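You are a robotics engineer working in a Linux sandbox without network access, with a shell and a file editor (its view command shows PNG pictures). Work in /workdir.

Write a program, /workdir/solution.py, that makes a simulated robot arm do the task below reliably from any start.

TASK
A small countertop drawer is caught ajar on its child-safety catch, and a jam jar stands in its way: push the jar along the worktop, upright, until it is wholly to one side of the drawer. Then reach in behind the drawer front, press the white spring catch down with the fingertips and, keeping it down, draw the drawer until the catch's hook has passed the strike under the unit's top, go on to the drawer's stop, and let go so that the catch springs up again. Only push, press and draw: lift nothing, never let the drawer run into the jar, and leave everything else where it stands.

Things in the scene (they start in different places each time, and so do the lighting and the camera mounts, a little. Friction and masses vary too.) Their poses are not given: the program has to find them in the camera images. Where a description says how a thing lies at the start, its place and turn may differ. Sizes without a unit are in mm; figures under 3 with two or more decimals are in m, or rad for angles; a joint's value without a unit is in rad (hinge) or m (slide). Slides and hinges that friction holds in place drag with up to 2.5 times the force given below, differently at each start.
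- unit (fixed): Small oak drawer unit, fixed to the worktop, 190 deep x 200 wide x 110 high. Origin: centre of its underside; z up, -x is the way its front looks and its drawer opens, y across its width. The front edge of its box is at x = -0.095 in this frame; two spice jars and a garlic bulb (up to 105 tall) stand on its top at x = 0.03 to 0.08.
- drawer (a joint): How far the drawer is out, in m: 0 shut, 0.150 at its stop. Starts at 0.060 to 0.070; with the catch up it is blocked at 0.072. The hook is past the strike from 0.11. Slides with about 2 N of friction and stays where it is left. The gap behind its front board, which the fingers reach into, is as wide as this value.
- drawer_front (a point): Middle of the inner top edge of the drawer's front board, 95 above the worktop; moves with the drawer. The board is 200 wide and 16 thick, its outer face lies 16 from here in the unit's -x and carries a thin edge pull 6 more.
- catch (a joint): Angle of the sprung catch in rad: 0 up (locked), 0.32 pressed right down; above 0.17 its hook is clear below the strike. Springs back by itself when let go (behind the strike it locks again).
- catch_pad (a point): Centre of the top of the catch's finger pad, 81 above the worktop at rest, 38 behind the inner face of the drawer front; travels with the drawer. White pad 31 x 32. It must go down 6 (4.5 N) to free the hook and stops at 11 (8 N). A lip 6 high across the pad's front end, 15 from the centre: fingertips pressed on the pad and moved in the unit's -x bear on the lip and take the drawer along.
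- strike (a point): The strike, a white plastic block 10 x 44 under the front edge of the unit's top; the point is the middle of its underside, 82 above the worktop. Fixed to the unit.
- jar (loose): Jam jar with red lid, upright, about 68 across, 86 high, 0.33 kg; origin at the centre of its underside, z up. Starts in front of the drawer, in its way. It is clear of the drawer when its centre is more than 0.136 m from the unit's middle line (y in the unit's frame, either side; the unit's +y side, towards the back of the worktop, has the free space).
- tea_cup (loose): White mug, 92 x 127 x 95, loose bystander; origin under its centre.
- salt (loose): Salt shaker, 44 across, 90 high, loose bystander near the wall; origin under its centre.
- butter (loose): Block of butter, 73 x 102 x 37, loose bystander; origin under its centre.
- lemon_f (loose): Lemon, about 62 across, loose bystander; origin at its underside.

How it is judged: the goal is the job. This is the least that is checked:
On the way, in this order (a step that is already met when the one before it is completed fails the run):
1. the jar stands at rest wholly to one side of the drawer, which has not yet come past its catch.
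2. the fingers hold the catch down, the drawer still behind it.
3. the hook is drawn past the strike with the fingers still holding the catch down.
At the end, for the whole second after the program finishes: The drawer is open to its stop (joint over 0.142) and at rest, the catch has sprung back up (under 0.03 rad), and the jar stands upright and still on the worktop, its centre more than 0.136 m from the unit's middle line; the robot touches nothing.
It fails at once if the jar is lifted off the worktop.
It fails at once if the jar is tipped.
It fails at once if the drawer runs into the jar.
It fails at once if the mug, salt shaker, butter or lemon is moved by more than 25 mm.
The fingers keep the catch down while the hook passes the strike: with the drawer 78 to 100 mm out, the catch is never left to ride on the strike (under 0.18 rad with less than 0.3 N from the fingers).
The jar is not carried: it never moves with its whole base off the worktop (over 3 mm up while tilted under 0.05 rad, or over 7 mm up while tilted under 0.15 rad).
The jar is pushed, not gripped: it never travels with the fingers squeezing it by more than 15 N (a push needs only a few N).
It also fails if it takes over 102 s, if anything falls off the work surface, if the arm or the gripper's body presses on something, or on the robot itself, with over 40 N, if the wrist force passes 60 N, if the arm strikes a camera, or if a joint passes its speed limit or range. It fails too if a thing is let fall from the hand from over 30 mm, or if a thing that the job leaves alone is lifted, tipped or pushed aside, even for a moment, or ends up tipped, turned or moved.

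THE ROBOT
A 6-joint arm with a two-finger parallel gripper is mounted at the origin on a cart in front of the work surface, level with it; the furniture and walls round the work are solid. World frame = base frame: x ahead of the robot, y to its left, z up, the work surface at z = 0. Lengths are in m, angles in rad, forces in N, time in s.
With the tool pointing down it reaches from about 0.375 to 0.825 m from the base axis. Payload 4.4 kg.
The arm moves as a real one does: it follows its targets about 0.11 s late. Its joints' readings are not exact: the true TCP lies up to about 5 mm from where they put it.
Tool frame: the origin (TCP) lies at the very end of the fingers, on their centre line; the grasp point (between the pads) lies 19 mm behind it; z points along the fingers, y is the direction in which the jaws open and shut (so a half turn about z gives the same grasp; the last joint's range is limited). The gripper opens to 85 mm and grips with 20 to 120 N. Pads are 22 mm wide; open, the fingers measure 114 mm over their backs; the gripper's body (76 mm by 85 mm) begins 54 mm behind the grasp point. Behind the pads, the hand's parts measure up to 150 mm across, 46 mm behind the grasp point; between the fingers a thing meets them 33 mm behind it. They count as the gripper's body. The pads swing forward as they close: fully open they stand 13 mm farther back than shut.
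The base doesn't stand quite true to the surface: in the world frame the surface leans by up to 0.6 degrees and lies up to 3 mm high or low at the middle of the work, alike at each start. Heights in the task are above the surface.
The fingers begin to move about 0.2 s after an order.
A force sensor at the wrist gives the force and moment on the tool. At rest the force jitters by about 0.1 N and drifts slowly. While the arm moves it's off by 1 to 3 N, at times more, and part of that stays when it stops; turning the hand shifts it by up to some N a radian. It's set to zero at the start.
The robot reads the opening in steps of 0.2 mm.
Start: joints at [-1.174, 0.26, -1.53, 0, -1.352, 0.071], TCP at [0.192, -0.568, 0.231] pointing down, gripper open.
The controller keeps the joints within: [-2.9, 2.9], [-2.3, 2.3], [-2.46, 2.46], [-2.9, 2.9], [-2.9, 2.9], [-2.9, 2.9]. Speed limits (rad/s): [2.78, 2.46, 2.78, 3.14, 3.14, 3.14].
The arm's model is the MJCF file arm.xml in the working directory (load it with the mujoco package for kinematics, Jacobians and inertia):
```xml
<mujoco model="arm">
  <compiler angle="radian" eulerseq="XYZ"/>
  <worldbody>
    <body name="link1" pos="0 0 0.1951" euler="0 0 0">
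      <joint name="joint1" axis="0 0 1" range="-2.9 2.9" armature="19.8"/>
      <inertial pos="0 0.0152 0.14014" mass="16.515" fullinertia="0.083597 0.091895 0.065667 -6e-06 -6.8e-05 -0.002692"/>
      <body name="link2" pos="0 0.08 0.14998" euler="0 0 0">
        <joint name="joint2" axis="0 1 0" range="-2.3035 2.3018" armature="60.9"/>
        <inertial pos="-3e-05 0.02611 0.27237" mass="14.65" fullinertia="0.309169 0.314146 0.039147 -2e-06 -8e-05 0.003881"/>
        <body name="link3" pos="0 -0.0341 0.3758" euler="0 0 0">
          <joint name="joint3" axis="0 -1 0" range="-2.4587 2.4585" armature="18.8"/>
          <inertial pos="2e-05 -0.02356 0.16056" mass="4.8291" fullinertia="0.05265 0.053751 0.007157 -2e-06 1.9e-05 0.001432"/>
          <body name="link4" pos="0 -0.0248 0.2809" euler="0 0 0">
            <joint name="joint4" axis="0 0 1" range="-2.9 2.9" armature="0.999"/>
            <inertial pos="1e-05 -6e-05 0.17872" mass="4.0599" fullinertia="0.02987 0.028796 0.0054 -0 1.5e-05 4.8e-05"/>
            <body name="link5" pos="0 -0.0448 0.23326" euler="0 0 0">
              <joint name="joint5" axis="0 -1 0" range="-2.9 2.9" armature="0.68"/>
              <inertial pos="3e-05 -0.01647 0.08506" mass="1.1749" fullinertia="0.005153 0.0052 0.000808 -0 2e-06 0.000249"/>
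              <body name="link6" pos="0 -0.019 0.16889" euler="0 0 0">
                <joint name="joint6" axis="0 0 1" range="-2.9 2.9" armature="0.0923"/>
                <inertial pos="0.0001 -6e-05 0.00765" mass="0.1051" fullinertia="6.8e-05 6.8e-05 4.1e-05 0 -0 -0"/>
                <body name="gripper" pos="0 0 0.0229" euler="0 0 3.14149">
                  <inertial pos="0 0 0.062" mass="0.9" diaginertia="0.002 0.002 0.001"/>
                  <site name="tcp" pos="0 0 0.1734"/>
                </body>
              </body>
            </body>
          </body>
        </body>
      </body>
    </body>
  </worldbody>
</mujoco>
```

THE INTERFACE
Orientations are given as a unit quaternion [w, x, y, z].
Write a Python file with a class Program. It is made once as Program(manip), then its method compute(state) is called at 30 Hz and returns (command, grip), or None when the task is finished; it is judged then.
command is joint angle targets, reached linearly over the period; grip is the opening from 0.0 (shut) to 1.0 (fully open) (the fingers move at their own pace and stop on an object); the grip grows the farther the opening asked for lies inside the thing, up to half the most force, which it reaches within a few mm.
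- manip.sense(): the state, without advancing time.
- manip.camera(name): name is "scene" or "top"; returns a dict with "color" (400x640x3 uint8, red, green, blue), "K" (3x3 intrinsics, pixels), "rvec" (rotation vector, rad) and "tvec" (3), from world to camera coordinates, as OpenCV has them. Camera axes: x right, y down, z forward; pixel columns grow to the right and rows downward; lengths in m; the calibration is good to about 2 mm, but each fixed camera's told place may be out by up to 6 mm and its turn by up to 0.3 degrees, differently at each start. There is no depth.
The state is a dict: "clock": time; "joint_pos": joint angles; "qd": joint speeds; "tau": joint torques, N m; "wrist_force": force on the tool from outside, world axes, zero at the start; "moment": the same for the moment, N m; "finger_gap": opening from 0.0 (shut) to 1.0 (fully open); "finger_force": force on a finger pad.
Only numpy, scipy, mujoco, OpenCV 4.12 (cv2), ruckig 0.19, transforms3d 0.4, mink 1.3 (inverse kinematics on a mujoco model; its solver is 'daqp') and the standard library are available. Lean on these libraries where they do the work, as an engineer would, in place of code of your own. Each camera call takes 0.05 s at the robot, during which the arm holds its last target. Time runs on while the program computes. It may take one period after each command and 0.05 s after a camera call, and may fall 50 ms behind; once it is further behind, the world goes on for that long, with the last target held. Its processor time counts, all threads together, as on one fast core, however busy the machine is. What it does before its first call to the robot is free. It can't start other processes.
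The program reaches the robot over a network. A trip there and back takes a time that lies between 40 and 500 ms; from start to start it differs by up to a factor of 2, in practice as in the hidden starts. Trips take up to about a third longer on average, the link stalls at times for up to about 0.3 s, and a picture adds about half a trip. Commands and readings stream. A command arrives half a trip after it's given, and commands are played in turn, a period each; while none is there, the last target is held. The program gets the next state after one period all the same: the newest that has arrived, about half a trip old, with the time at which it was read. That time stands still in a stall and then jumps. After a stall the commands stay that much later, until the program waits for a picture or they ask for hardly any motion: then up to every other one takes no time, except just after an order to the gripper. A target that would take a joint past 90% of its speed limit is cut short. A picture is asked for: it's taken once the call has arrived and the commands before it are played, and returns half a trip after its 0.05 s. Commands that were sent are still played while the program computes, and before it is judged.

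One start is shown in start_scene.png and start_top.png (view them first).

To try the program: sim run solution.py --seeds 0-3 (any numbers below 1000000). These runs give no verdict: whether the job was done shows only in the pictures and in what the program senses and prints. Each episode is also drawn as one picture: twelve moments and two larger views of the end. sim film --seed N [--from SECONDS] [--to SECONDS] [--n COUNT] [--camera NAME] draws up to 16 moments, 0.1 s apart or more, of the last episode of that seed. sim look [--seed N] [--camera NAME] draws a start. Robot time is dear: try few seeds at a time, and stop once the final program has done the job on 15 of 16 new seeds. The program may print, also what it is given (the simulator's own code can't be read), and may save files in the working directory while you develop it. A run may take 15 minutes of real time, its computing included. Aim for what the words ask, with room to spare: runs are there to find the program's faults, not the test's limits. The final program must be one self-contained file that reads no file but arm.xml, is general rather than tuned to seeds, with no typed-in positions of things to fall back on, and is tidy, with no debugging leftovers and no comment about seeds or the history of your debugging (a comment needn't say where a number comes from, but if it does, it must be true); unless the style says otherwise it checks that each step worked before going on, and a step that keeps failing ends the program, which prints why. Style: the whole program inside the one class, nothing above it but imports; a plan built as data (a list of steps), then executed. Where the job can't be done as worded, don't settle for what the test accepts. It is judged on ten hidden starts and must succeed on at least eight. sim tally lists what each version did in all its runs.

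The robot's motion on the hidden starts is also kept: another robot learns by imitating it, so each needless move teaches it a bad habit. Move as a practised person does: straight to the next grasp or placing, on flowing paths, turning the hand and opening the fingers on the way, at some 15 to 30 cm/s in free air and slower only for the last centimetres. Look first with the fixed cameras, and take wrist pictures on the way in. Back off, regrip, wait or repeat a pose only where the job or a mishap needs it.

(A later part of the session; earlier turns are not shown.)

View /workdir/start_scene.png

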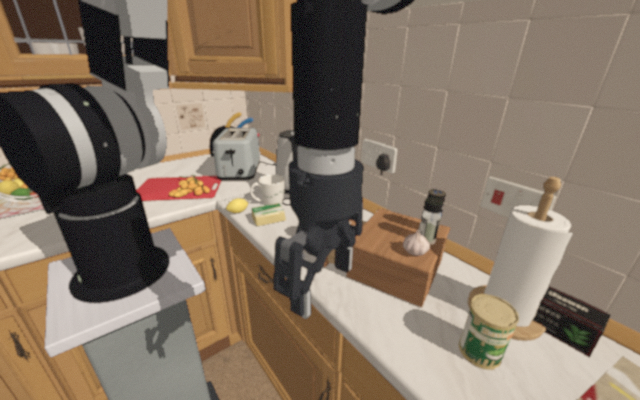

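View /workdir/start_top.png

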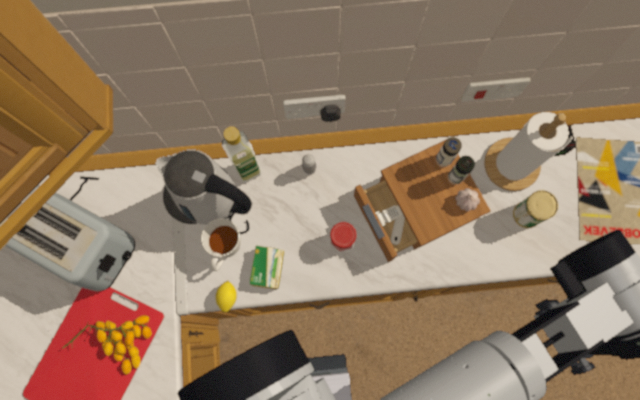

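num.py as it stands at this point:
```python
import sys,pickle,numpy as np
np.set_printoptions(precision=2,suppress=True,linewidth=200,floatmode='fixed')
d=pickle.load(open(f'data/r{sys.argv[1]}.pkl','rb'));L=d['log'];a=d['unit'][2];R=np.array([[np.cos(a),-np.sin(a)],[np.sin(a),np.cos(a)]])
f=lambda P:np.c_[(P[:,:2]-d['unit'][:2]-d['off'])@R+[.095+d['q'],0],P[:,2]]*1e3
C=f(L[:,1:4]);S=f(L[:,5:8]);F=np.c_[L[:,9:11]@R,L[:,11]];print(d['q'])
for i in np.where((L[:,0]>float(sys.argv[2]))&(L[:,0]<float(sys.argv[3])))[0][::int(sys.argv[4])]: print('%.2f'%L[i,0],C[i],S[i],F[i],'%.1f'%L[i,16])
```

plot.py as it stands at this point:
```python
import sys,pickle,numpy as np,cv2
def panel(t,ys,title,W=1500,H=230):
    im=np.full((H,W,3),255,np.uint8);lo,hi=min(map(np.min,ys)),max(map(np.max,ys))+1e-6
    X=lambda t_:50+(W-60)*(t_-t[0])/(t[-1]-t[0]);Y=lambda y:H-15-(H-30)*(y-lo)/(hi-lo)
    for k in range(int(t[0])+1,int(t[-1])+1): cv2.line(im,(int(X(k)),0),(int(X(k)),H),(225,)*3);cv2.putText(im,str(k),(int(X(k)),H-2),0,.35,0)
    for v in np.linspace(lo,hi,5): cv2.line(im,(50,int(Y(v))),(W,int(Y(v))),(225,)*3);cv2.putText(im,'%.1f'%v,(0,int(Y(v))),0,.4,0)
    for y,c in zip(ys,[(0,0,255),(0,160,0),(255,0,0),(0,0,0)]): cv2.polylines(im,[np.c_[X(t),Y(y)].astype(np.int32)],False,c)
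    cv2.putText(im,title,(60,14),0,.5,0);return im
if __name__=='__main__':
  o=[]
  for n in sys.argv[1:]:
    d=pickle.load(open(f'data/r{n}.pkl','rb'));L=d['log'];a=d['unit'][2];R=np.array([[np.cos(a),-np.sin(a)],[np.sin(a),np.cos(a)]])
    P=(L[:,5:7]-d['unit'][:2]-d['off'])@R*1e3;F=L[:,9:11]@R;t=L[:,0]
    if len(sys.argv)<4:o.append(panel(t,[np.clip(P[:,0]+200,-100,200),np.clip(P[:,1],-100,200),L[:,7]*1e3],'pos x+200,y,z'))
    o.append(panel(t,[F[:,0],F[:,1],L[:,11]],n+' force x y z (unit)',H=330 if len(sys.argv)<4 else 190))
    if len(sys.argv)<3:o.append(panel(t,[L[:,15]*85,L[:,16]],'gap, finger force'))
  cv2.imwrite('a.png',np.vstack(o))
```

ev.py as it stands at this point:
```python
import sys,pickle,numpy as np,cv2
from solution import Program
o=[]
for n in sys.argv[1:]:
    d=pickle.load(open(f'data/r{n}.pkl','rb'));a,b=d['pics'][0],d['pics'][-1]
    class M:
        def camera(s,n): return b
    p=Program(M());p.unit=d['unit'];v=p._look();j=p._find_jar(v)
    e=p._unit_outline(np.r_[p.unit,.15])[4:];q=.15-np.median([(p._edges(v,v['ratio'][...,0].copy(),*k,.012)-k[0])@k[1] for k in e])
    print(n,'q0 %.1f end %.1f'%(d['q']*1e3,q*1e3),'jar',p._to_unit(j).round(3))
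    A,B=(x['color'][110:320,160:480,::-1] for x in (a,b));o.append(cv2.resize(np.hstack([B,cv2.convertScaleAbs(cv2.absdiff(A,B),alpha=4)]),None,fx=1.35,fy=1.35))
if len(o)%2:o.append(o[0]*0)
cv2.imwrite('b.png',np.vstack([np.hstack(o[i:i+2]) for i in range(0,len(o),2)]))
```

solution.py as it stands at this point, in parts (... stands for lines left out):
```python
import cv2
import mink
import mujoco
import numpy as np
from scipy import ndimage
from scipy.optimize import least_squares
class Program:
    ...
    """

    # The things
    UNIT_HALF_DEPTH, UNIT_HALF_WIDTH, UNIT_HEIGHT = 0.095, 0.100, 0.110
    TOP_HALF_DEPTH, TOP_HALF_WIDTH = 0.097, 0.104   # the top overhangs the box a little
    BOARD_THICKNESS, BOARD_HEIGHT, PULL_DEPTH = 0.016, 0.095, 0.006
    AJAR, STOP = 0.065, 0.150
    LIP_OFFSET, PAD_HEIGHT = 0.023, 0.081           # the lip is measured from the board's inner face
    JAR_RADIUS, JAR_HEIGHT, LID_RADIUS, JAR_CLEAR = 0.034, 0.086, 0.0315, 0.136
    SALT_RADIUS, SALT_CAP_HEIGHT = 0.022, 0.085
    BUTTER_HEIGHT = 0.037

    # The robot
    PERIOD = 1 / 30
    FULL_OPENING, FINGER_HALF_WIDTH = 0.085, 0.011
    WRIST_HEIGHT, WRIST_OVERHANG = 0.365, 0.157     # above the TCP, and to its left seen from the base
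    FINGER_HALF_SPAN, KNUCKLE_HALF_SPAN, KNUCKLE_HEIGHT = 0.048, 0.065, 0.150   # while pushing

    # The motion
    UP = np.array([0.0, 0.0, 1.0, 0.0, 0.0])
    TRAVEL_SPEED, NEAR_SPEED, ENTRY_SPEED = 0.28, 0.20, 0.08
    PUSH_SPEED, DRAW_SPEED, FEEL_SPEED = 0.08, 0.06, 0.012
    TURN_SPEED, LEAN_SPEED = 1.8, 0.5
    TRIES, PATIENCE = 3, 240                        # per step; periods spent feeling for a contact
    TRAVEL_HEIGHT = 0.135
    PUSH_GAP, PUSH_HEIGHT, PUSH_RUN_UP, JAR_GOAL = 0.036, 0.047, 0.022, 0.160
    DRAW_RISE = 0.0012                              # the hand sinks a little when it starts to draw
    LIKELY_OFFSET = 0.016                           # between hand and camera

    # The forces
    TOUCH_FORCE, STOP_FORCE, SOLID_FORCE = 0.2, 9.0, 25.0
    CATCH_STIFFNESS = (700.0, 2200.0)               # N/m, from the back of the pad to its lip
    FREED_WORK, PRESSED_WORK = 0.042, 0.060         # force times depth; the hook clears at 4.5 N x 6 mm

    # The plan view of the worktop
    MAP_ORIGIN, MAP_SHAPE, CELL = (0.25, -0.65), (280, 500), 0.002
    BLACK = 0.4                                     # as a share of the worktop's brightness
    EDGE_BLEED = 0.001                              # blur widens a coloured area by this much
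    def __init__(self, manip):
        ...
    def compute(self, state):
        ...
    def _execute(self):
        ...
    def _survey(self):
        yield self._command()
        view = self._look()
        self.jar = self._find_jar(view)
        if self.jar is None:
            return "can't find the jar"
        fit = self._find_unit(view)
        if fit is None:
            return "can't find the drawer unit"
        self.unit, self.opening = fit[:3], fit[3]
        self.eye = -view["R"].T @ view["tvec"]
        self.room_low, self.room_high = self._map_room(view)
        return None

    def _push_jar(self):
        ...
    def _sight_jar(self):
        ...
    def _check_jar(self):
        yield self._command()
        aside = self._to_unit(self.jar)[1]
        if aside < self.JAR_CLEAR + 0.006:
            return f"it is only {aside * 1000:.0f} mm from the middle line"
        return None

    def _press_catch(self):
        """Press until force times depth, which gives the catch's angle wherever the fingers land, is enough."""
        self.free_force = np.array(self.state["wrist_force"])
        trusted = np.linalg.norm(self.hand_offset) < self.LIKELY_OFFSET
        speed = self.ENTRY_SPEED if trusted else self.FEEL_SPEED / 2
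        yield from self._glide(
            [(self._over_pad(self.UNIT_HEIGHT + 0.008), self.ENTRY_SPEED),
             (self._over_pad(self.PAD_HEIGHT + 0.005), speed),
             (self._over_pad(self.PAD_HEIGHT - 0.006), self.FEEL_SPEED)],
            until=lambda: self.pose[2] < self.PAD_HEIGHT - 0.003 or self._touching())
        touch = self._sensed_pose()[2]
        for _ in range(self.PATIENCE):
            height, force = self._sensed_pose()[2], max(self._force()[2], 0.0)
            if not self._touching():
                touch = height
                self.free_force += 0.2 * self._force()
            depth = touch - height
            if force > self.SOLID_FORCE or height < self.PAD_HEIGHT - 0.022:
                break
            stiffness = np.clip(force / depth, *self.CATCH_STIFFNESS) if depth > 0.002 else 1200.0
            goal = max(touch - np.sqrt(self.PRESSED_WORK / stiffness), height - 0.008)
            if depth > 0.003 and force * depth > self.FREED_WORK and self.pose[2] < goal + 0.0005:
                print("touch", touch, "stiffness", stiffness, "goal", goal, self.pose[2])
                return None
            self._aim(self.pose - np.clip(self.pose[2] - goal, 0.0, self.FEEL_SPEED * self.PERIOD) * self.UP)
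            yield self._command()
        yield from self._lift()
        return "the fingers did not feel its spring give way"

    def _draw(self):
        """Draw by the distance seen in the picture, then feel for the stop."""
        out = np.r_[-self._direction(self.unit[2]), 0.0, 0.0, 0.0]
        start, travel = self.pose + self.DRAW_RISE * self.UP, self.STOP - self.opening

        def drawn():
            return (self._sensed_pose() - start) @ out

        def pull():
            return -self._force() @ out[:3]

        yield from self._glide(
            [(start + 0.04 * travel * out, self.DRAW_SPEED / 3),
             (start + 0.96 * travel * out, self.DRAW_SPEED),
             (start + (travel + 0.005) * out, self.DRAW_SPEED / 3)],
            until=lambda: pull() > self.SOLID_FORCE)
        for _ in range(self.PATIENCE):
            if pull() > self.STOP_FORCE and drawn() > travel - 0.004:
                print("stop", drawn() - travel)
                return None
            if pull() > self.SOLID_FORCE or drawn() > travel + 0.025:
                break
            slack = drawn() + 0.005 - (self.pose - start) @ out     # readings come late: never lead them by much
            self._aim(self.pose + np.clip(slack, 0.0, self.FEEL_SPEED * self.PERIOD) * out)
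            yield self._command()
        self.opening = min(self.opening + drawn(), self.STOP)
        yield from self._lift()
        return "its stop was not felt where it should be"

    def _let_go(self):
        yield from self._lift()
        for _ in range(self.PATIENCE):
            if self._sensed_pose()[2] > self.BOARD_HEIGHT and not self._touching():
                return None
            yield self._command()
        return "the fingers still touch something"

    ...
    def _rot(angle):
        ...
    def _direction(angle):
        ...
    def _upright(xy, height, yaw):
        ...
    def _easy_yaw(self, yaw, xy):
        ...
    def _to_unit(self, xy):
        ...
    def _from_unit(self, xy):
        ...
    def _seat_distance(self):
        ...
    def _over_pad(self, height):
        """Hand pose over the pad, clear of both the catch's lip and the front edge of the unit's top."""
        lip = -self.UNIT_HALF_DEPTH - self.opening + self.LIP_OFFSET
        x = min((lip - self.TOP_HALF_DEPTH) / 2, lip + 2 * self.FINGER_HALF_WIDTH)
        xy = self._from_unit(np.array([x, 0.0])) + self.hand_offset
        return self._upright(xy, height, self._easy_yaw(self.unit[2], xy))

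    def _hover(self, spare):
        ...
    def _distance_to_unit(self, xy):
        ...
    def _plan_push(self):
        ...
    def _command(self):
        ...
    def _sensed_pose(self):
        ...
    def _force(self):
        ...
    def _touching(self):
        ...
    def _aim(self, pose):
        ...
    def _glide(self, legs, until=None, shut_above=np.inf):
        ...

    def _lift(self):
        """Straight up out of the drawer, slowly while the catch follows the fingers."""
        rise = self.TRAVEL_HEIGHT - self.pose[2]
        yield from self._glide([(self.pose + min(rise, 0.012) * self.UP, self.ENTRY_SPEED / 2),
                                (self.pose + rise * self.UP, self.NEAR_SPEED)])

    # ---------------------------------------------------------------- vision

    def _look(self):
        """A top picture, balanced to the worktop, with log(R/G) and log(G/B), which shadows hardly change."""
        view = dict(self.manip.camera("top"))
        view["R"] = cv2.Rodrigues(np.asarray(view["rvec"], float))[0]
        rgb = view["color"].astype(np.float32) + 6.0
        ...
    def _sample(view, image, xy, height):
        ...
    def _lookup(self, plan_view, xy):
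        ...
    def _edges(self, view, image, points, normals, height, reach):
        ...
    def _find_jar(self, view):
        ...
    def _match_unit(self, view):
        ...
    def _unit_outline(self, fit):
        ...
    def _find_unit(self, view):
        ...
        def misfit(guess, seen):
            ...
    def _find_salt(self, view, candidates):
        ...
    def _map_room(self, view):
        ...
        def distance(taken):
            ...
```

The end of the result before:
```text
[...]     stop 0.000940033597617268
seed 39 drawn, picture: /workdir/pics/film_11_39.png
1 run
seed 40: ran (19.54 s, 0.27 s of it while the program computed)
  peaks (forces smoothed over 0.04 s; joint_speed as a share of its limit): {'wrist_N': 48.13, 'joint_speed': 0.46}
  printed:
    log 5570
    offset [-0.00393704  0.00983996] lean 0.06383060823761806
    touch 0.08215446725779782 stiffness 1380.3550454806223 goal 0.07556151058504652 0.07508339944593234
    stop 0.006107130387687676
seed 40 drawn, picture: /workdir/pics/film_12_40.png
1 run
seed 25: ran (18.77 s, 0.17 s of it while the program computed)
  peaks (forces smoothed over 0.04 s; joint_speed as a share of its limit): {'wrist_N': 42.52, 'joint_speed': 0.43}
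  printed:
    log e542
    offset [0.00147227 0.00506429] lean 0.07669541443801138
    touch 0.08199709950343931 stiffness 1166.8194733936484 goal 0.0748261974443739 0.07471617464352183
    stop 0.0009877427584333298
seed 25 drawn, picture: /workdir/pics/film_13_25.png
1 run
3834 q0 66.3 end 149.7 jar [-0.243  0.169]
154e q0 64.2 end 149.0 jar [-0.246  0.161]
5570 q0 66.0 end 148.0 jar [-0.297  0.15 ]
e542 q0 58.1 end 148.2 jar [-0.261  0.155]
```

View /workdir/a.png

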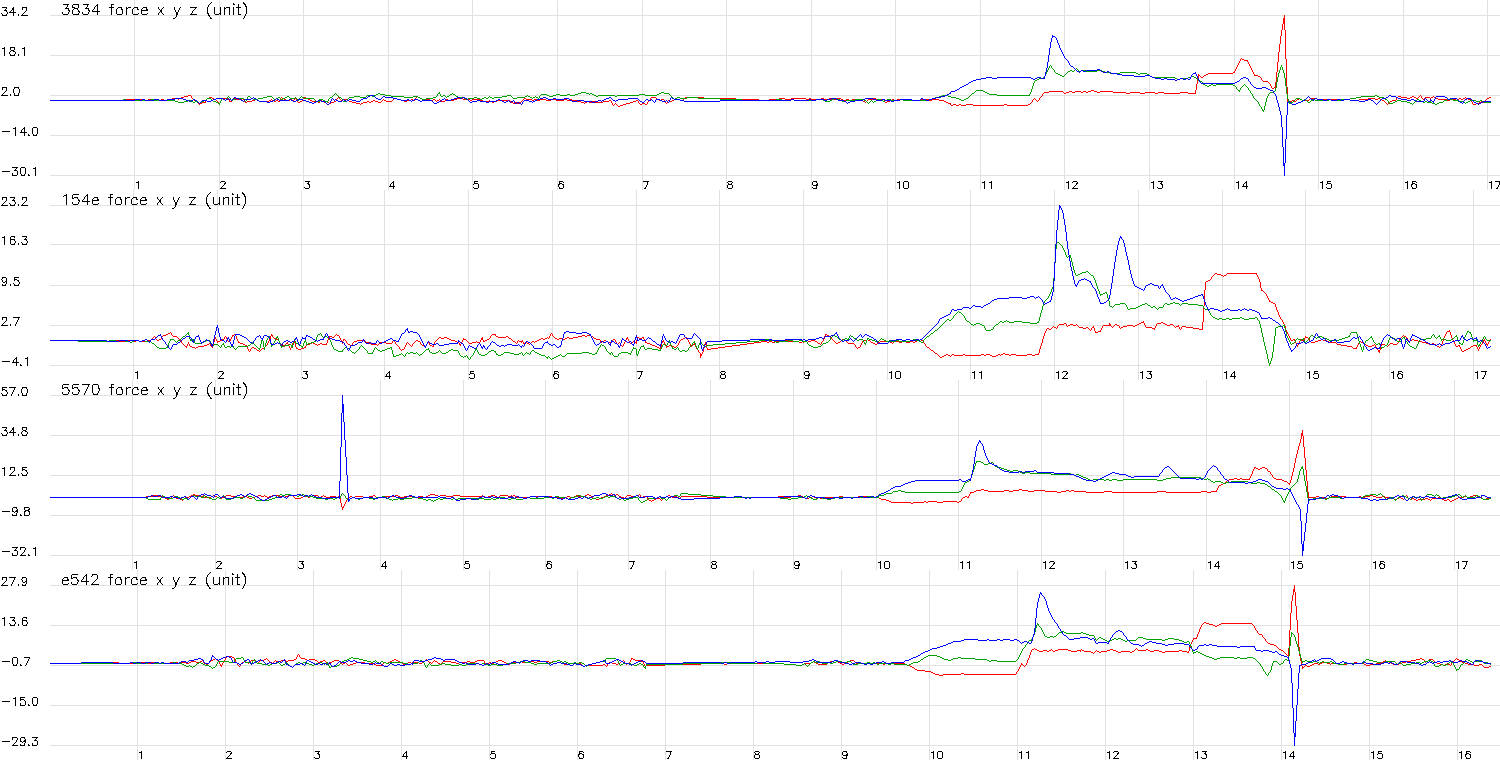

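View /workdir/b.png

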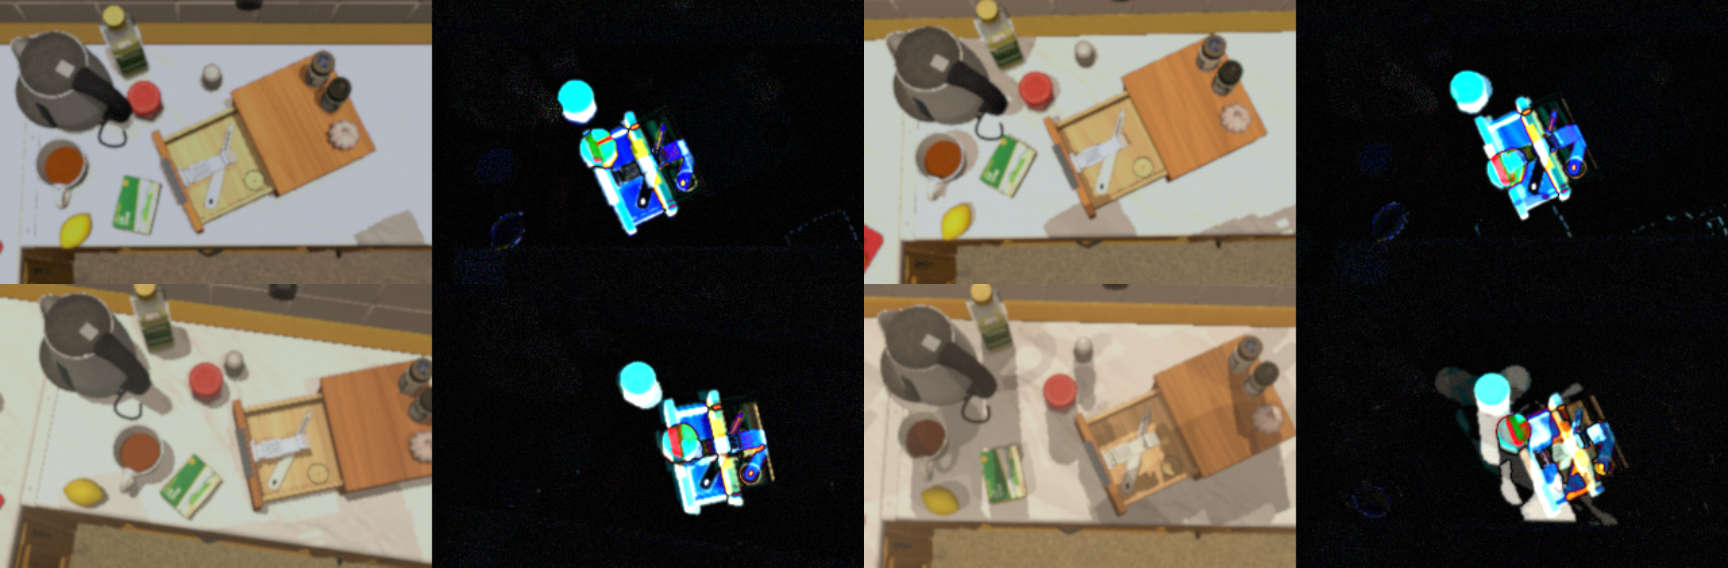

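```bash
cd /workdir; python num.py 5570 2.7 4.3 2; echo; python num.py 5570 5.6 7.6 3; echo; python num.py 3834 4.8 6.6 3; echo; python num.py 3834 13.4 14.8 2
cat > tj.py <<'E'
import pickle,numpy as np,cv2
from solution import Program
from plot import panel
o=[]
for n in ('5570','3834'):
    L=pickle.load(open(f'data/r{n}.pkl','rb'))['log'];p=Program(None);p.commanded.update(L[0,17:23]);Q=[]
    for l in L: p._aim(np.r_[l[1:5],0]);Q.append(p.commanded.q.copy())
    Q=np.array(Q);S=L[:,17:23];t=np.arange(len(L))/30;m=(L[:,0]>9)&(L[:,0]<15.3)
    for j in (1,2): o.append(panel(t[m],[Q[m,j]*1e3,S[m,j]*1e3],f'{n} j{j+1}',H=260))
cv2.imwrite('a.png',np.vstack(o))
E
python tj.py; sim film --seed 40 --from 3.2 --to 3.8 --n 6
```

View /workdir/a.png

```text
0.06603167028804323
2.73 [-66.03 -48.01  84.37] [ -21.58 -104.66  154.88] [ 0.89 -0.09  0.86] 0.0
2.79 [-66.03 -48.01  72.68] [-32.24 -89.75 152.16] [0.49 1.73 0.19] 0.0
2.86 [-66.04 -47.98  63.05] [-42.57 -75.36 148.56] [ 0.51  1.68 -0.38] 0.0
2.93 [-66.11 -47.63  55.90] [-52.61 -61.09 142.77] [0.84 1.18 1.00] 0.0
3.00 [-66.39 -46.35  51.21] [-58.84 -51.49 135.38] [-0.84  0.72  1.37] 0.0
3.07 [-66.95 -43.68  48.54] [-62.34 -46.03 124.96] [0.38 1.44 0.30] 0.0
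3.13 [-67.81 -39.65  47.33] [-63.93 -44.48 112.08] [-0.11  0.40  0.51] 0.0
3.20 [-68.83 -34.73  47.02] [-64.60 -45.06  98.09] [1.14 0.20 0.35] 0.0
3.27 [-69.84 -29.52  47.00] [-65.37 -46.05  84.44] [ 0.03 -0.56  0.08] 0.0
3.34 [-70.76 -24.27  47.00] [-66.18 -47.09  70.95] [-0.03 -1.14 -0.53] 0.0
3.41 [-71.59 -19.00  47.00] [-66.58 -47.62  61.45] [ 0.35 -0.33 -0.03] 0.0
3.44 [-72.40 -13.73  47.00] [-66.63 -47.68  57.68] [ 0.44 -1.26 -0.11] 0.0
3.51 [-73.23  -8.46  47.00] [-66.74 -47.33  51.97] [ 0.91 -0.54 -0.39] 0.0
3.61 [-74.14  -3.21  47.00] [-69.45 -46.03  46.15] [ 0.06 -1.67 -2.12] 0.0
3.67 [-75.12   2.03  47.00] [-71.59 -43.18  44.32] [-0.08 -0.29 -0.27] 0.0
3.73 [-76.16   7.26  47.00] [-72.29 -38.09  44.53] [ 0.68 -1.00 -0.58] 0.0
3.80 [-77.28  12.48  47.00] [-71.85 -30.17  46.07] [ 0.09  0.03 -0.20] 0.0
3.83 [-78.46  17.68  47.00] [-71.56 -27.05  46.71] [-0.05 -0.04 -0.10] 0.0
3.92 [-79.71  22.86  47.00] [-70.95 -15.79  48.17] [ 0.95 -0.98 -0.64] 0.2
3.99 [-81.03  28.03  47.00] [-71.34  -9.79  47.95] [ 0.17  0.01 -0.07] 0.3
4.08 [-82.42  33.18  47.00] [-72.89  -3.16  46.95] [ 0.27 -0.83 -0.51] 0.3
4.15 [-83.87  38.31  47.00] [-74.47   1.05  46.43] [ 0.44 -1.44  0.95] 0.4
4.19 [-85.39  43.42  47.00] [-75.28   4.02  46.30] [ 1.09 -1.10  0.11] 0.4
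4.26 [-86.98  48.51  47.00] [-76.43   9.09  46.38] [ 0.10 -1.19 -0.38] 0.2

0.06603167028804323
5.62 [-112.22  111.52   49.22] [-111.24  107.99   46.84] [ 1.17 -0.46 -0.46] 0.2
5.76 [-109.39  106.98   54.89] [-114.36  115.00   47.06] [-0.15 -0.42 -0.36] 0.2
5.86 [-107.70  104.28   67.52] [-115.30  116.78   46.66] [ 0.49 -0.41  0.63] 0.3
5.92 [-107.31  103.66   85.84] [-115.38  116.74   46.56] [ 0.76 -0.46  0.49] 0.2
6.03 [-107.18  103.56  105.62] [-115.42  116.63   46.55] [ 0.67 -0.28  0.46] 0.2
6.12 [-105.17  102.09  122.54] [-114.50  115.94   47.60] [-0.21  0.30 -0.24] 0.0
6.28 [-98.41  97.13 132.21] [-110.43  107.19   55.50] [ 0.30 -0.97 -1.05] 0.0
6.38 [-87.07  88.81 134.87] [-108.85  102.17   69.77] [ 1.14  0.47 -0.62] 0.0
6.47 [-74.07  79.28 135.00] [-109.55   98.67   88.20] [0.75 0.43 0.51] 0.0
6.58 [-60.99  69.68 135.00] [-109.23   98.40  108.63] [-0.49 -0.40  0.39] 0.0
6.66 [-47.91  60.09 135.00] [-106.07   98.79  123.99] [-0.46 -0.77  1.06] 0.0
6.73 [-34.83  50.50 135.00] [-100.17   96.81  133.40] [0.95 0.64 1.55] 0.0
6.83 [-21.74  40.90 135.00] [-89.26  89.66 138.11] [0.85 0.45 1.75] 0.0
6.92 [ -8.66  31.31 135.00] [-78.50  82.10 138.45] [-0.05 -0.42 -0.77] 0.0
7.08 [  4.42  21.72 135.00] [-59.13  68.09 137.99] [ 0.37 -0.16  0.63] 0.0
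7.16 [ 17.50  12.12 135.00] [-48.27  59.68 137.73] [-0.26 -2.70 -0.04] 0.0
7.25 [ 30.36   2.70 135.00] [-36.69  50.15 137.45] [-0.94 -0.56  0.34] 0.0
7.38 [ 40.80  -4.96 135.00] [-21.33  36.92 137.35] [-0.48  0.50  0.70] 0.0
7.47 [ 46.21  -8.93 135.00] [ -9.29  28.32 138.71] [ 0.39 -1.75  0.60] 0.0
7.57 [ 47.43  -9.82 135.00] [  4.15  19.28 140.00] [ 0.47  0.92 -0.07] 0.0

0.0663278785909262
4.83 [-73.97 100.68  47.00] [-94.09  54.93  47.50] [0.54 0.87 0.98] 0.5
4.92 [-72.55 108.54  47.00] [-89.80  61.77  47.17] [0.12 0.39 0.60] 0.6
5.00 [-71.60 116.46  47.00] [-86.93  66.86  47.24] [ 0.25  0.52 -0.70] 0.3
5.10 [-71.09 123.80  47.00] [-83.31  74.17  47.38] [-0.32  0.36 -0.56] 0.3
5.20 [-70.92 128.75  47.00] [-80.13  81.55  47.40] [-0.21  1.27 -0.47] 0.3
5.30 [-70.89 130.59  47.00] [-77.16  88.89  47.35] [-0.25  1.13  0.13] 0.3
5.45 [-70.89 130.79  47.00] [-72.72  99.82  47.30] [-0.39  1.77 -0.89] 0.3
5.54 [-70.80 130.47  47.11] [-70.05 106.42  47.30] [-1.50  0.83 -0.89] 0.3
5.64 [-70.17 128.29  47.87] [-67.94 113.88  47.29] [ 0.26  1.76 -0.19] 0.3
5.71 [-68.81 123.52  50.47] [-67.23 119.09  47.27] [-0.10  0.78 -0.85] 0.3
5.81 [-67.45 118.79  58.29] [-66.71 126.41  47.11] [0.37 2.25 0.56] 0.3
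5.90 [-66.84 116.67  73.19] [-66.69 130.91  46.69] [-0.34  1.61  0.28] 0.3
6.00 [-66.76 116.37  92.47] [-67.89 131.82  46.12] [-0.16  2.29  0.16] 0.3
6.12 [-66.43 116.03 111.83] [-69.20 131.44  46.09] [-0.05  2.15  0.43] 0.2
6.26 [-63.79 113.35 126.70] [-69.41 130.92  47.87] [-0.46  2.47 -0.28] 0.0
6.36 [-57.12 106.56 133.68] [-70.23 125.82  51.09] [-0.71  2.50 -0.63] 0.0
6.42 [-47.52  96.80 134.98] [-69.93 122.14  54.64] [-0.59  2.28 -0.79] 0.0
6.53 [-37.27  86.37 135.00] [-69.07 117.08  64.05] [-1.00  1.77 -0.53] 0.0
6.59 [-27.00  75.94 135.00] [-68.88 114.09  73.42] [-0.60  1.99  0.53] 0.0

0.0663278785909262
13.41 [-45.01  -0.00  75.55] [-39.65  -1.40  72.73] [3.02 8.56 8.12] 4.4
13.47 [-45.60  -0.00  75.55] [-40.76  -1.43  72.54] [2.78 9.02 8.35] 4.5
13.54 [-46.40  -0.00  75.55] [-41.83  -1.44  72.43] [ 2.69  9.10 10.97] 5.7
13.61 [-46.40  -0.00  75.60] [-42.03  -1.40  72.57] [9.25 7.42 6.75] 4.8
13.70 [-46.40  -0.00  75.96] [-42.38  -1.59  72.68] [10.51  5.40  6.76] 4.9
13.77 [-46.40  -0.00  76.92] [-42.43  -1.66  72.69] [10.51  6.03  6.64] 4.9
13.83 [-46.40  -0.00  78.62] [-42.43  -1.66  72.69] [10.52  6.18  6.69] 4.9
13.87 [-46.40  -0.00  80.97] [-42.43  -1.66  72.69] [10.51  6.07  6.53] 4.9
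13.93 [-46.40  -0.00  84.24] [-42.43  -1.65  72.69] [10.77  6.05  6.50] 4.9
14.00 [-46.40  -0.00  89.41] [-42.44  -1.65  72.69] [11.23  5.79  6.52] 4.9
14.09 [-46.40  -0.00  97.41] [-42.83  -1.67  72.63] [16.56  5.01  8.57] 6.7
14.16 [-46.40  -0.00 108.00] [-43.04  -1.78  72.72] [15.93  5.05  8.55] 6.6
14.21 [-46.40  -0.00 119.01] [-43.13  -1.75  72.92] [12.86  2.64  6.44] 5.0
14.28 [-46.40  -0.00 127.69] [-43.12  -1.62  73.33] [ 9.87 -0.60  4.76] 3.7
14.34 [-46.40  -0.00 132.72] [-42.95  -1.30  74.06] [ 7.56 -4.59  5.02] 3.5
14.43 [-46.40  -0.00 134.66] [-43.21  -1.68  75.71] [6.07 3.06 3.97] 2.8
14.49 [-46.40  -0.00 134.99] [-43.98  -3.01  77.82] [5.13 3.66 2.21] 2.9
14.56 [-46.40  -0.00 135.00] [-44.25  -3.70  81.10] [27.20 13.91 -7.16] 14.1
14.62 [-46.40  -0.00 135.00] [-45.67  -6.19  86.22] [-0.45  1.20 -0.90] 0.0
14.69 [-46.40  -0.00 135.00] [-47.84  -9.78  94.47] [-0.28 -0.81 -1.73] 0.0
14.74 [-46.21  -0.34 135.12] [-47.62  -9.26 102.43] [-0.02  0.44 -1.23] 0.0
picture: /workdir/pics/part_0_40.png
```

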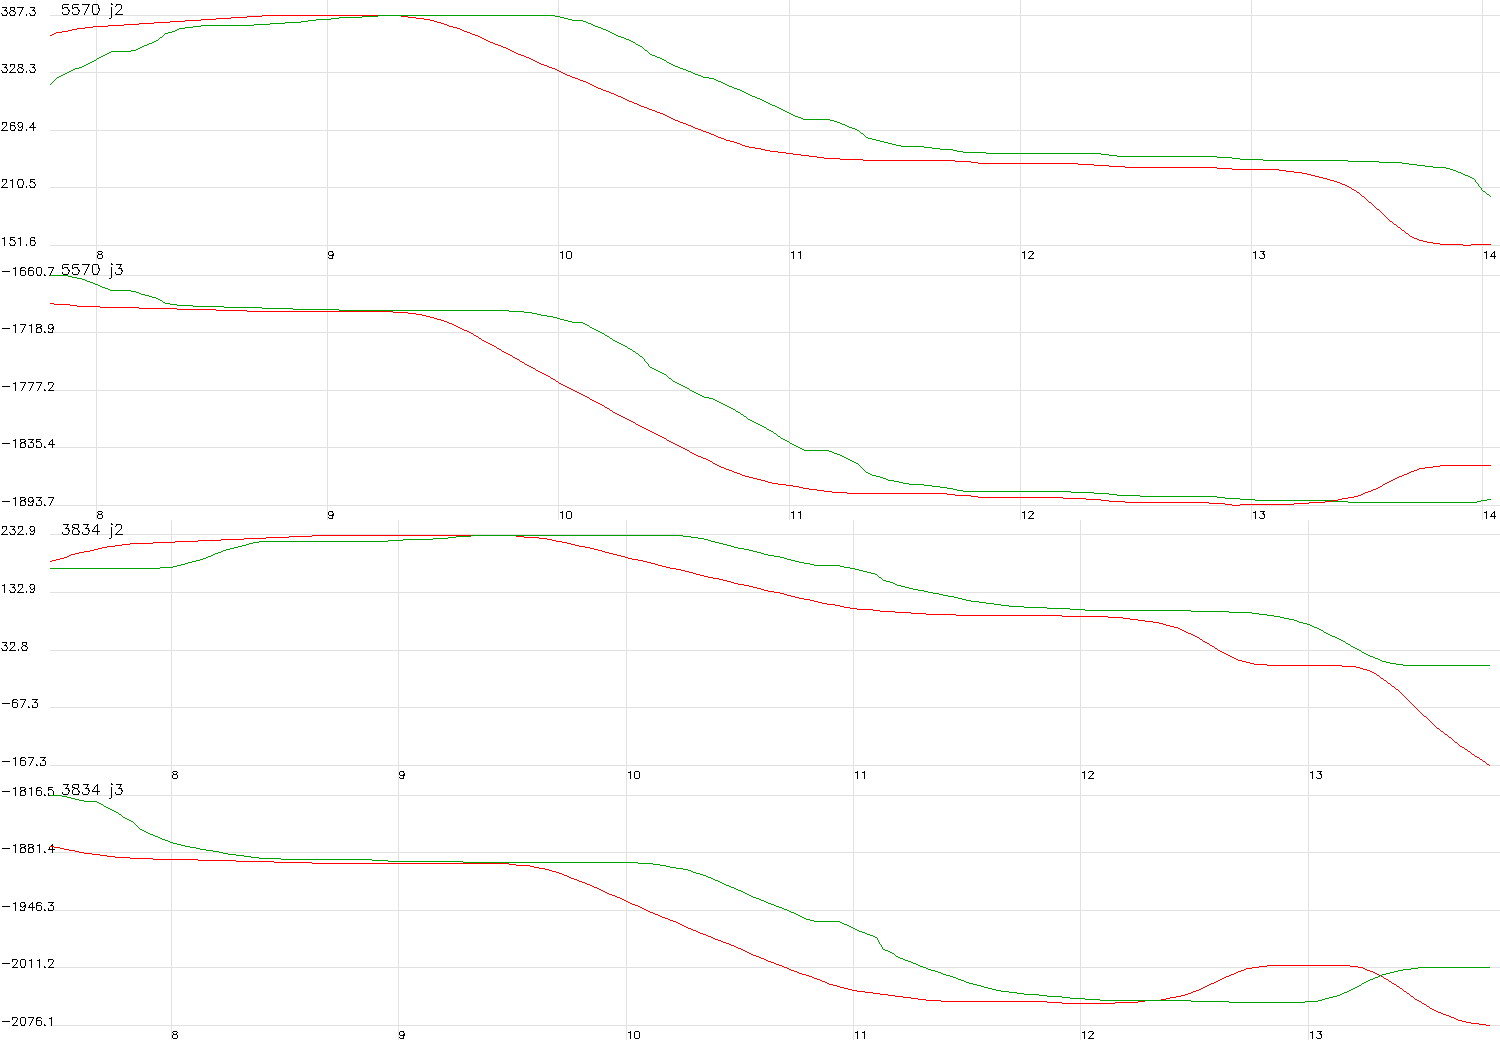

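```bash
cd /workdir; python - <<'E'
s=open('solution.py').read()
a=s.index("    def _press_catch");b=s.index("    def _draw(")
s=s[:a]+'''    def _press_catch(self):
        """Press until force times depth, which gives the catch's angle wherever the fingers land, is enough."""
        self.free_force = np.array(self.state["wrist_force"])
        trusted = np.linalg.norm(self.hand_offset) < self.LIKELY_OFFSET
        yield from self._glide(
            [(self._over_pad(self.UNIT_HEIGHT + 0.008), self.ENTRY_SPEED),
             (self._over_pad(self.LIP_HEIGHT + 0.002), self.ENTRY_SPEED if trusted else self.FEEL_SPEED / 3),
             (self._over_pad(self.PAD_HEIGHT - 0.006), self.FEEL_SPEED)],
            until=lambda: self.pose[2] < self.PAD_HEIGHT - 0.003 or self._touching())
        touch = self._sensed_pose()[2]
        for _ in range(self.PATIENCE):
            height, force = self._sensed_pose()[2], self._force()[2]
            if not self._touching():
                touch = height
                self.free_force += 0.2 * self._force()
            depth = touch - height
            stiffness = force / depth if depth > 0.002 else self.PAD_STIFFEST
            too_high = touch > self.LIP_HEIGHT - 0.002
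            if force > self.SOLID_FORCE or (too_high and stiffness > self.PAD_STIFFEST):
                if too_high:                                        # on the lip, or else on the unit's top
                    nudge = 0.005 if touch < self.BOARD_HEIGHT else -0.005
                    self.hand_offset = self.hand_offset + nudge * self._direction(self.unit[2])
                break
            if height < self.PAD_HEIGHT - 0.022:
                break
            full_depth = np.sqrt(self.PRESSED_WORK / np.clip(stiffness, self.PAD_SOFTEST, self.PAD_STIFFEST))
            remaining = self.pose[2] - (touch - full_depth)
            if depth > 0.003 and force * depth > self.FREED_WORK and remaining < 0.0005:
                print("touch", touch, "stiffness", stiffness, self.pose[2])
                return None
            self._aim(self.pose - np.clip(remaining, 0.0, self.FEEL_SPEED * self.PERIOD) * self.UP)
            yield self._command()
        yield from self._lift()
        return "the fingers did not feel its pad give way"

'''+s[b:]
a=s.index("    def _lift");b=s.index("    # ---------------------------------------------------------------- vision")
s=s[:a]+'''    def _lift(self, ease_back=0.0):
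        """Stop pulling and rise out of the drawer, slowly while the catch follows the fingers."""
        back = np.r_[self._direction(self.unit[2]), 0.0, 0.0, 0.0]
        slack = self.pose + np.clip((self._sensed_pose() - self.pose) @ back, 0.0, 0.01) * back
        clear = slack + ease_back * back + 0.016 * self.UP
        yield from self._glide([(slack + 0.003 * self.UP, self.ENTRY_SPEED / 3),
                                (clear, self.ENTRY_SPEED / 2),
                                (clear + (self.TRAVEL_HEIGHT - clear[2]) * self.UP, self.NEAR_SPEED)])

'''+s[b:]
s=s.replace('''    def _let_go(self):
        yield from self._lift()''','''    def _let_go(self):
        """Leave on a slant, away from the lip as it comes up."""
        yield from self._lift(ease_back=0.007)''')
s=s.replace("    CATCH_STIFFNESS = (700.0, 2200.0)               # N/m, from the back of the pad to its lip","    PAD_SOFTEST, PAD_STIFFEST = 700.0, 1700.0       # N/m, at the back of the pad and beside its lip")
s=s.replace("    LIP_OFFSET, PAD_HEIGHT = 0.023, 0.081           # the lip is measured from the board's inner face","    PAD_HEIGHT, LIP_HEIGHT = 0.081, 0.087\n    LIP_OFFSET = 0.023                              # from the board's inner face")
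s=s.replace("(lip - self.TOP_HALF_DEPTH) / 2","(lip - self.UNIT_HALF_DEPTH) / 2").replace("the front edge of the unit's top.\"\"\"","the front edge of the unit.\"\"\"")
s=s.replace("0.036, 0.047, 0.022","0.036, 0.056, 0.022").replace("= 0.048, 0.065","= 0.050, 0.065").replace("DRAW_RISE = 0.0012","DRAW_RISE = 0.002 ")
s=s.replace("(travel + 0.005) * out","(travel + 0.006) * out").replace("drawn() + 0.005 - (","drawn() + 0.0055 - (")
s=s.replace("fit[:3], fit[3]\n","fit[:3], np.clip(fit[3], self.AJAR - 0.005, self.AJAR + 0.005)\n")
open('solution.py','w').write(s)
E
(cat solution.py; echo SCENE=0; cat wrap.txt) > dev.py; for s in 40 25 21; do sim run dev.py --seeds $s; done | tee out.txt; L=$(awk '/ log /{print $2}' out.txt); python plot.py $L; python ev.py $L; python num.py $(echo $L|cut -d' ' -f2) 9 15 4;  sim film --seed 21 --from 4 --to 7 --n 6
```

View /workdir/a.png

View /workdir/b.png

```text
seed 40: ran (19.37 s, 0.3 s of it while the program computed)
  peaks (forces smoothed over 0.04 s; joint_speed as a share of its limit): {'wrist_N': 23.19, 'joint_speed': 0.46}
  printed:
    log 8916
    offset [-0.00408927  0.00974554] lean 0.06866543112075144
    touch 0.0820358822344403 stiffness 981.7477485203415 0.07399355858071834
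    stop 0.0031226882551600027
seed 40 drawn, picture: /workdir/pics/film_14_40.png
1 run
seed 25: ran (20.12 s, 0.39 s of it while the program computed)
  peaks (forces smoothed over 0.04 s; joint_speed as a share of its limit): {'wrist_N': 23.52, 'joint_speed': 0.43}
  printed:
    log dc90
    offset [0.0015151  0.00511762] lean 0.07665859695214601
    touch 0.08206158412842812 stiffness 1230.4059213597693 0.07490301183882328
    stop 0.003964354275743362
seed 25 drawn, picture: /workdir/pics/film_15_25.png
1 run
seed 21: ran (21.55 s, 0.23 s of it while the program computed)
  peaks (forces smoothed over 0.04 s; joint_speed as a share of its limit): {'wrist_N': 21.98, 'joint_speed': 0.42}
  printed:
    log f547
    offset [ 0.0037304  -0.00851473] lean 0.12738393170874024
    touch 0.08221438796038061 stiffness 779.4707854623796 0.07311686425046933
    stop 0.003862270956364905
seed 21 drawn, picture: /workdir/pics/film_16_21.png
1 run
8916 q0 66.0 end 147.9 jar [-0.292  0.15 ]
dc90 q0 60.0 end 148.2 jar [-0.262  0.155]
f547 q0 66.6 end 150.9 jar [-0.248  0.169]
0.060000000000000005
9.03 [41.50 -0.00 81.62] [ 42.08   1.06 112.78] [-0.47  0.41  0.26] 0.0
9.20 [41.50 -0.00 80.02] [40.49  0.28 96.40] [ 0.15 -0.09 -0.05] 0.0
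9.34 [41.50 -0.00 78.42] [40.09 -0.16 87.77] [-0.14 -0.02 -0.44] 0.0
9.48 [41.50 -0.00 77.62] [40.65  0.25 85.75] [-0.43 -0.05  0.53] 0.0
9.62 [41.50 -0.00 77.62] [41.36  0.82 85.53] [-0.11 -0.45  0.30] 0.0
9.73 [41.50 -0.00 77.62] [41.64  1.05 85.06] [-0.34 -0.47  0.53] 0.0
9.87 [41.50 -0.00 77.39] [41.53  0.95 83.33] [-0.32 -0.31  0.17] 0.0
10.00 [41.50 -0.00 76.12] [41.19  0.69 80.80] [-1.23  1.29  2.18] 0.9
10.17 [41.50 -0.00 75.08] [40.94  0.51 78.41] [-4.13  1.62  4.74] 2.1
10.28 [41.50 -0.00 74.90] [40.89  0.47 77.51] [-4.17  2.04  5.93] 2.4
10.41 [41.50 -0.00 74.90] [40.91  0.49 77.40] [-4.04  1.58  6.11] 2.5
10.53 [41.50 -0.00 74.90] [41.12  0.63 77.39] [-4.11 -1.48  6.04] 2.5
10.67 [41.50 -0.00 74.90] [41.25  0.72 76.78] [-4.14 -3.21  6.73] 2.8
10.78 [41.48 -0.00 74.92] [41.12  0.63 75.66] [-4.15 -1.35  8.18] 3.3
10.95 [40.90 -0.00 75.24] [40.94  0.51 74.87] [-4.06  1.10  8.76] 3.6
11.08 [38.75 -0.00 76.12] [40.94  0.51 74.87] [-4.06  1.03  8.61] 3.6
11.20 [33.75 -0.00 76.79] [40.94  0.50 74.87] [-4.17  0.94  8.77] 3.6
11.35 [26.25 -0.00 76.90] [40.94  0.51 74.87] [-4.10  1.00  8.74] 3.6
11.48 [18.25 -0.00 76.90] [40.94  0.50 74.87] [-4.08  1.08  8.71] 3.6
11.62 [10.25 -0.00 76.90] [40.68  0.30 74.60] [-0.08  5.05  7.98] 3.5
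11.73 [ 2.25 -0.00 76.90] [39.69 -0.51 73.19] [4.46 9.03 7.56] 3.9
11.87 [-5.75 -0.00 76.90] [36.73 -1.51 72.52] [ 4.28 16.24 14.49] 7.3
12.00 [-13.75  -0.00  76.90] [30.55 -2.53 72.99] [3.50 8.43 7.82] 4.0
12.13 [-21.75  -0.00  76.90] [22.74 -2.58 72.88] [4.39 8.77 6.68] 4.0
12.27 [-29.75  -0.00  76.90] [14.58 -2.51 73.21] [4.01 7.97 7.07] 3.9
12.35 [-37.64  -0.00  76.90] [ 9.60 -2.47 73.36] [5.16 7.28 6.32] 3.8
12.48 [-44.05   0.00  76.90] [ 1.62 -2.46 73.39] [4.70 7.46 6.94] 3.8
12.66 [-47.81  -0.00  76.90] [-8.90 -2.43 73.38] [4.40 7.22 6.52] 3.8
12.85 [-50.51  -0.00  76.90] [-20.40  -2.39  73.46] [4.97 7.51 6.93] 3.7
12.97 [-52.97   0.00  76.90] [-27.41  -2.37  73.50] [4.25 6.87 5.98] 3.7
13.10 [-54.30  -0.00  76.90] [-35.30  -2.35  73.57] [4.16 6.86 6.15] 3.6
13.22 [-54.50  -0.00  76.90] [-41.62  -2.34  73.79] [3.58 7.30 6.56] 3.5
13.36 [-54.50  -0.00  76.90] [-45.83  -2.29  74.09] [3.72 6.52 6.13] 3.4
13.48 [-54.50  -0.00  76.90] [-48.33  -2.29  73.95] [3.84 6.45 6.50] 3.5
13.62 [-55.70   0.00  76.90] [-50.95  -2.34  73.61] [3.94 7.53 6.46] 3.6
13.76 [-57.30   0.00  76.90] [-52.19  -2.69  73.70] [7.99 3.83 5.00] 3.4
13.88 [-57.93   0.00  76.90] [-52.43  -2.80  73.82] [8.46 3.28 4.68] 3.4
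14.02 [-57.93   0.00  76.90] [-52.43  -2.80  73.82] [8.49 3.06 4.76] 3.4
14.15 [-57.93   0.00  76.90] [-52.43  -2.80  73.82] [8.39 3.08 4.59] 3.4
14.31 [-57.90   0.00  76.92] [-52.70  -2.79  73.74] [8.83 2.03 4.87] 3.5
14.43 [-57.13   0.00  77.34] [-54.23  -3.01  73.40] [14.74  0.83  6.81] 5.5
14.57 [-54.80   0.00  78.73] [-55.04  -3.05  73.81] [11.51  0.32  5.67] 4.3
14.63 [-51.93   0.00  81.51] [-55.24  -3.05  73.95] [10.90 -0.11  4.68] 3.9
14.77 [-49.32   0.00  85.76] [-55.26  -3.05  73.97] [10.93 -0.06  4.89] 3.9
14.88 [-46.97   0.00  92.05] [-55.27  -3.05  73.97] [11.00 -0.11  4.80] 3.9
picture: /workdir/pics/part_1_21.png
```

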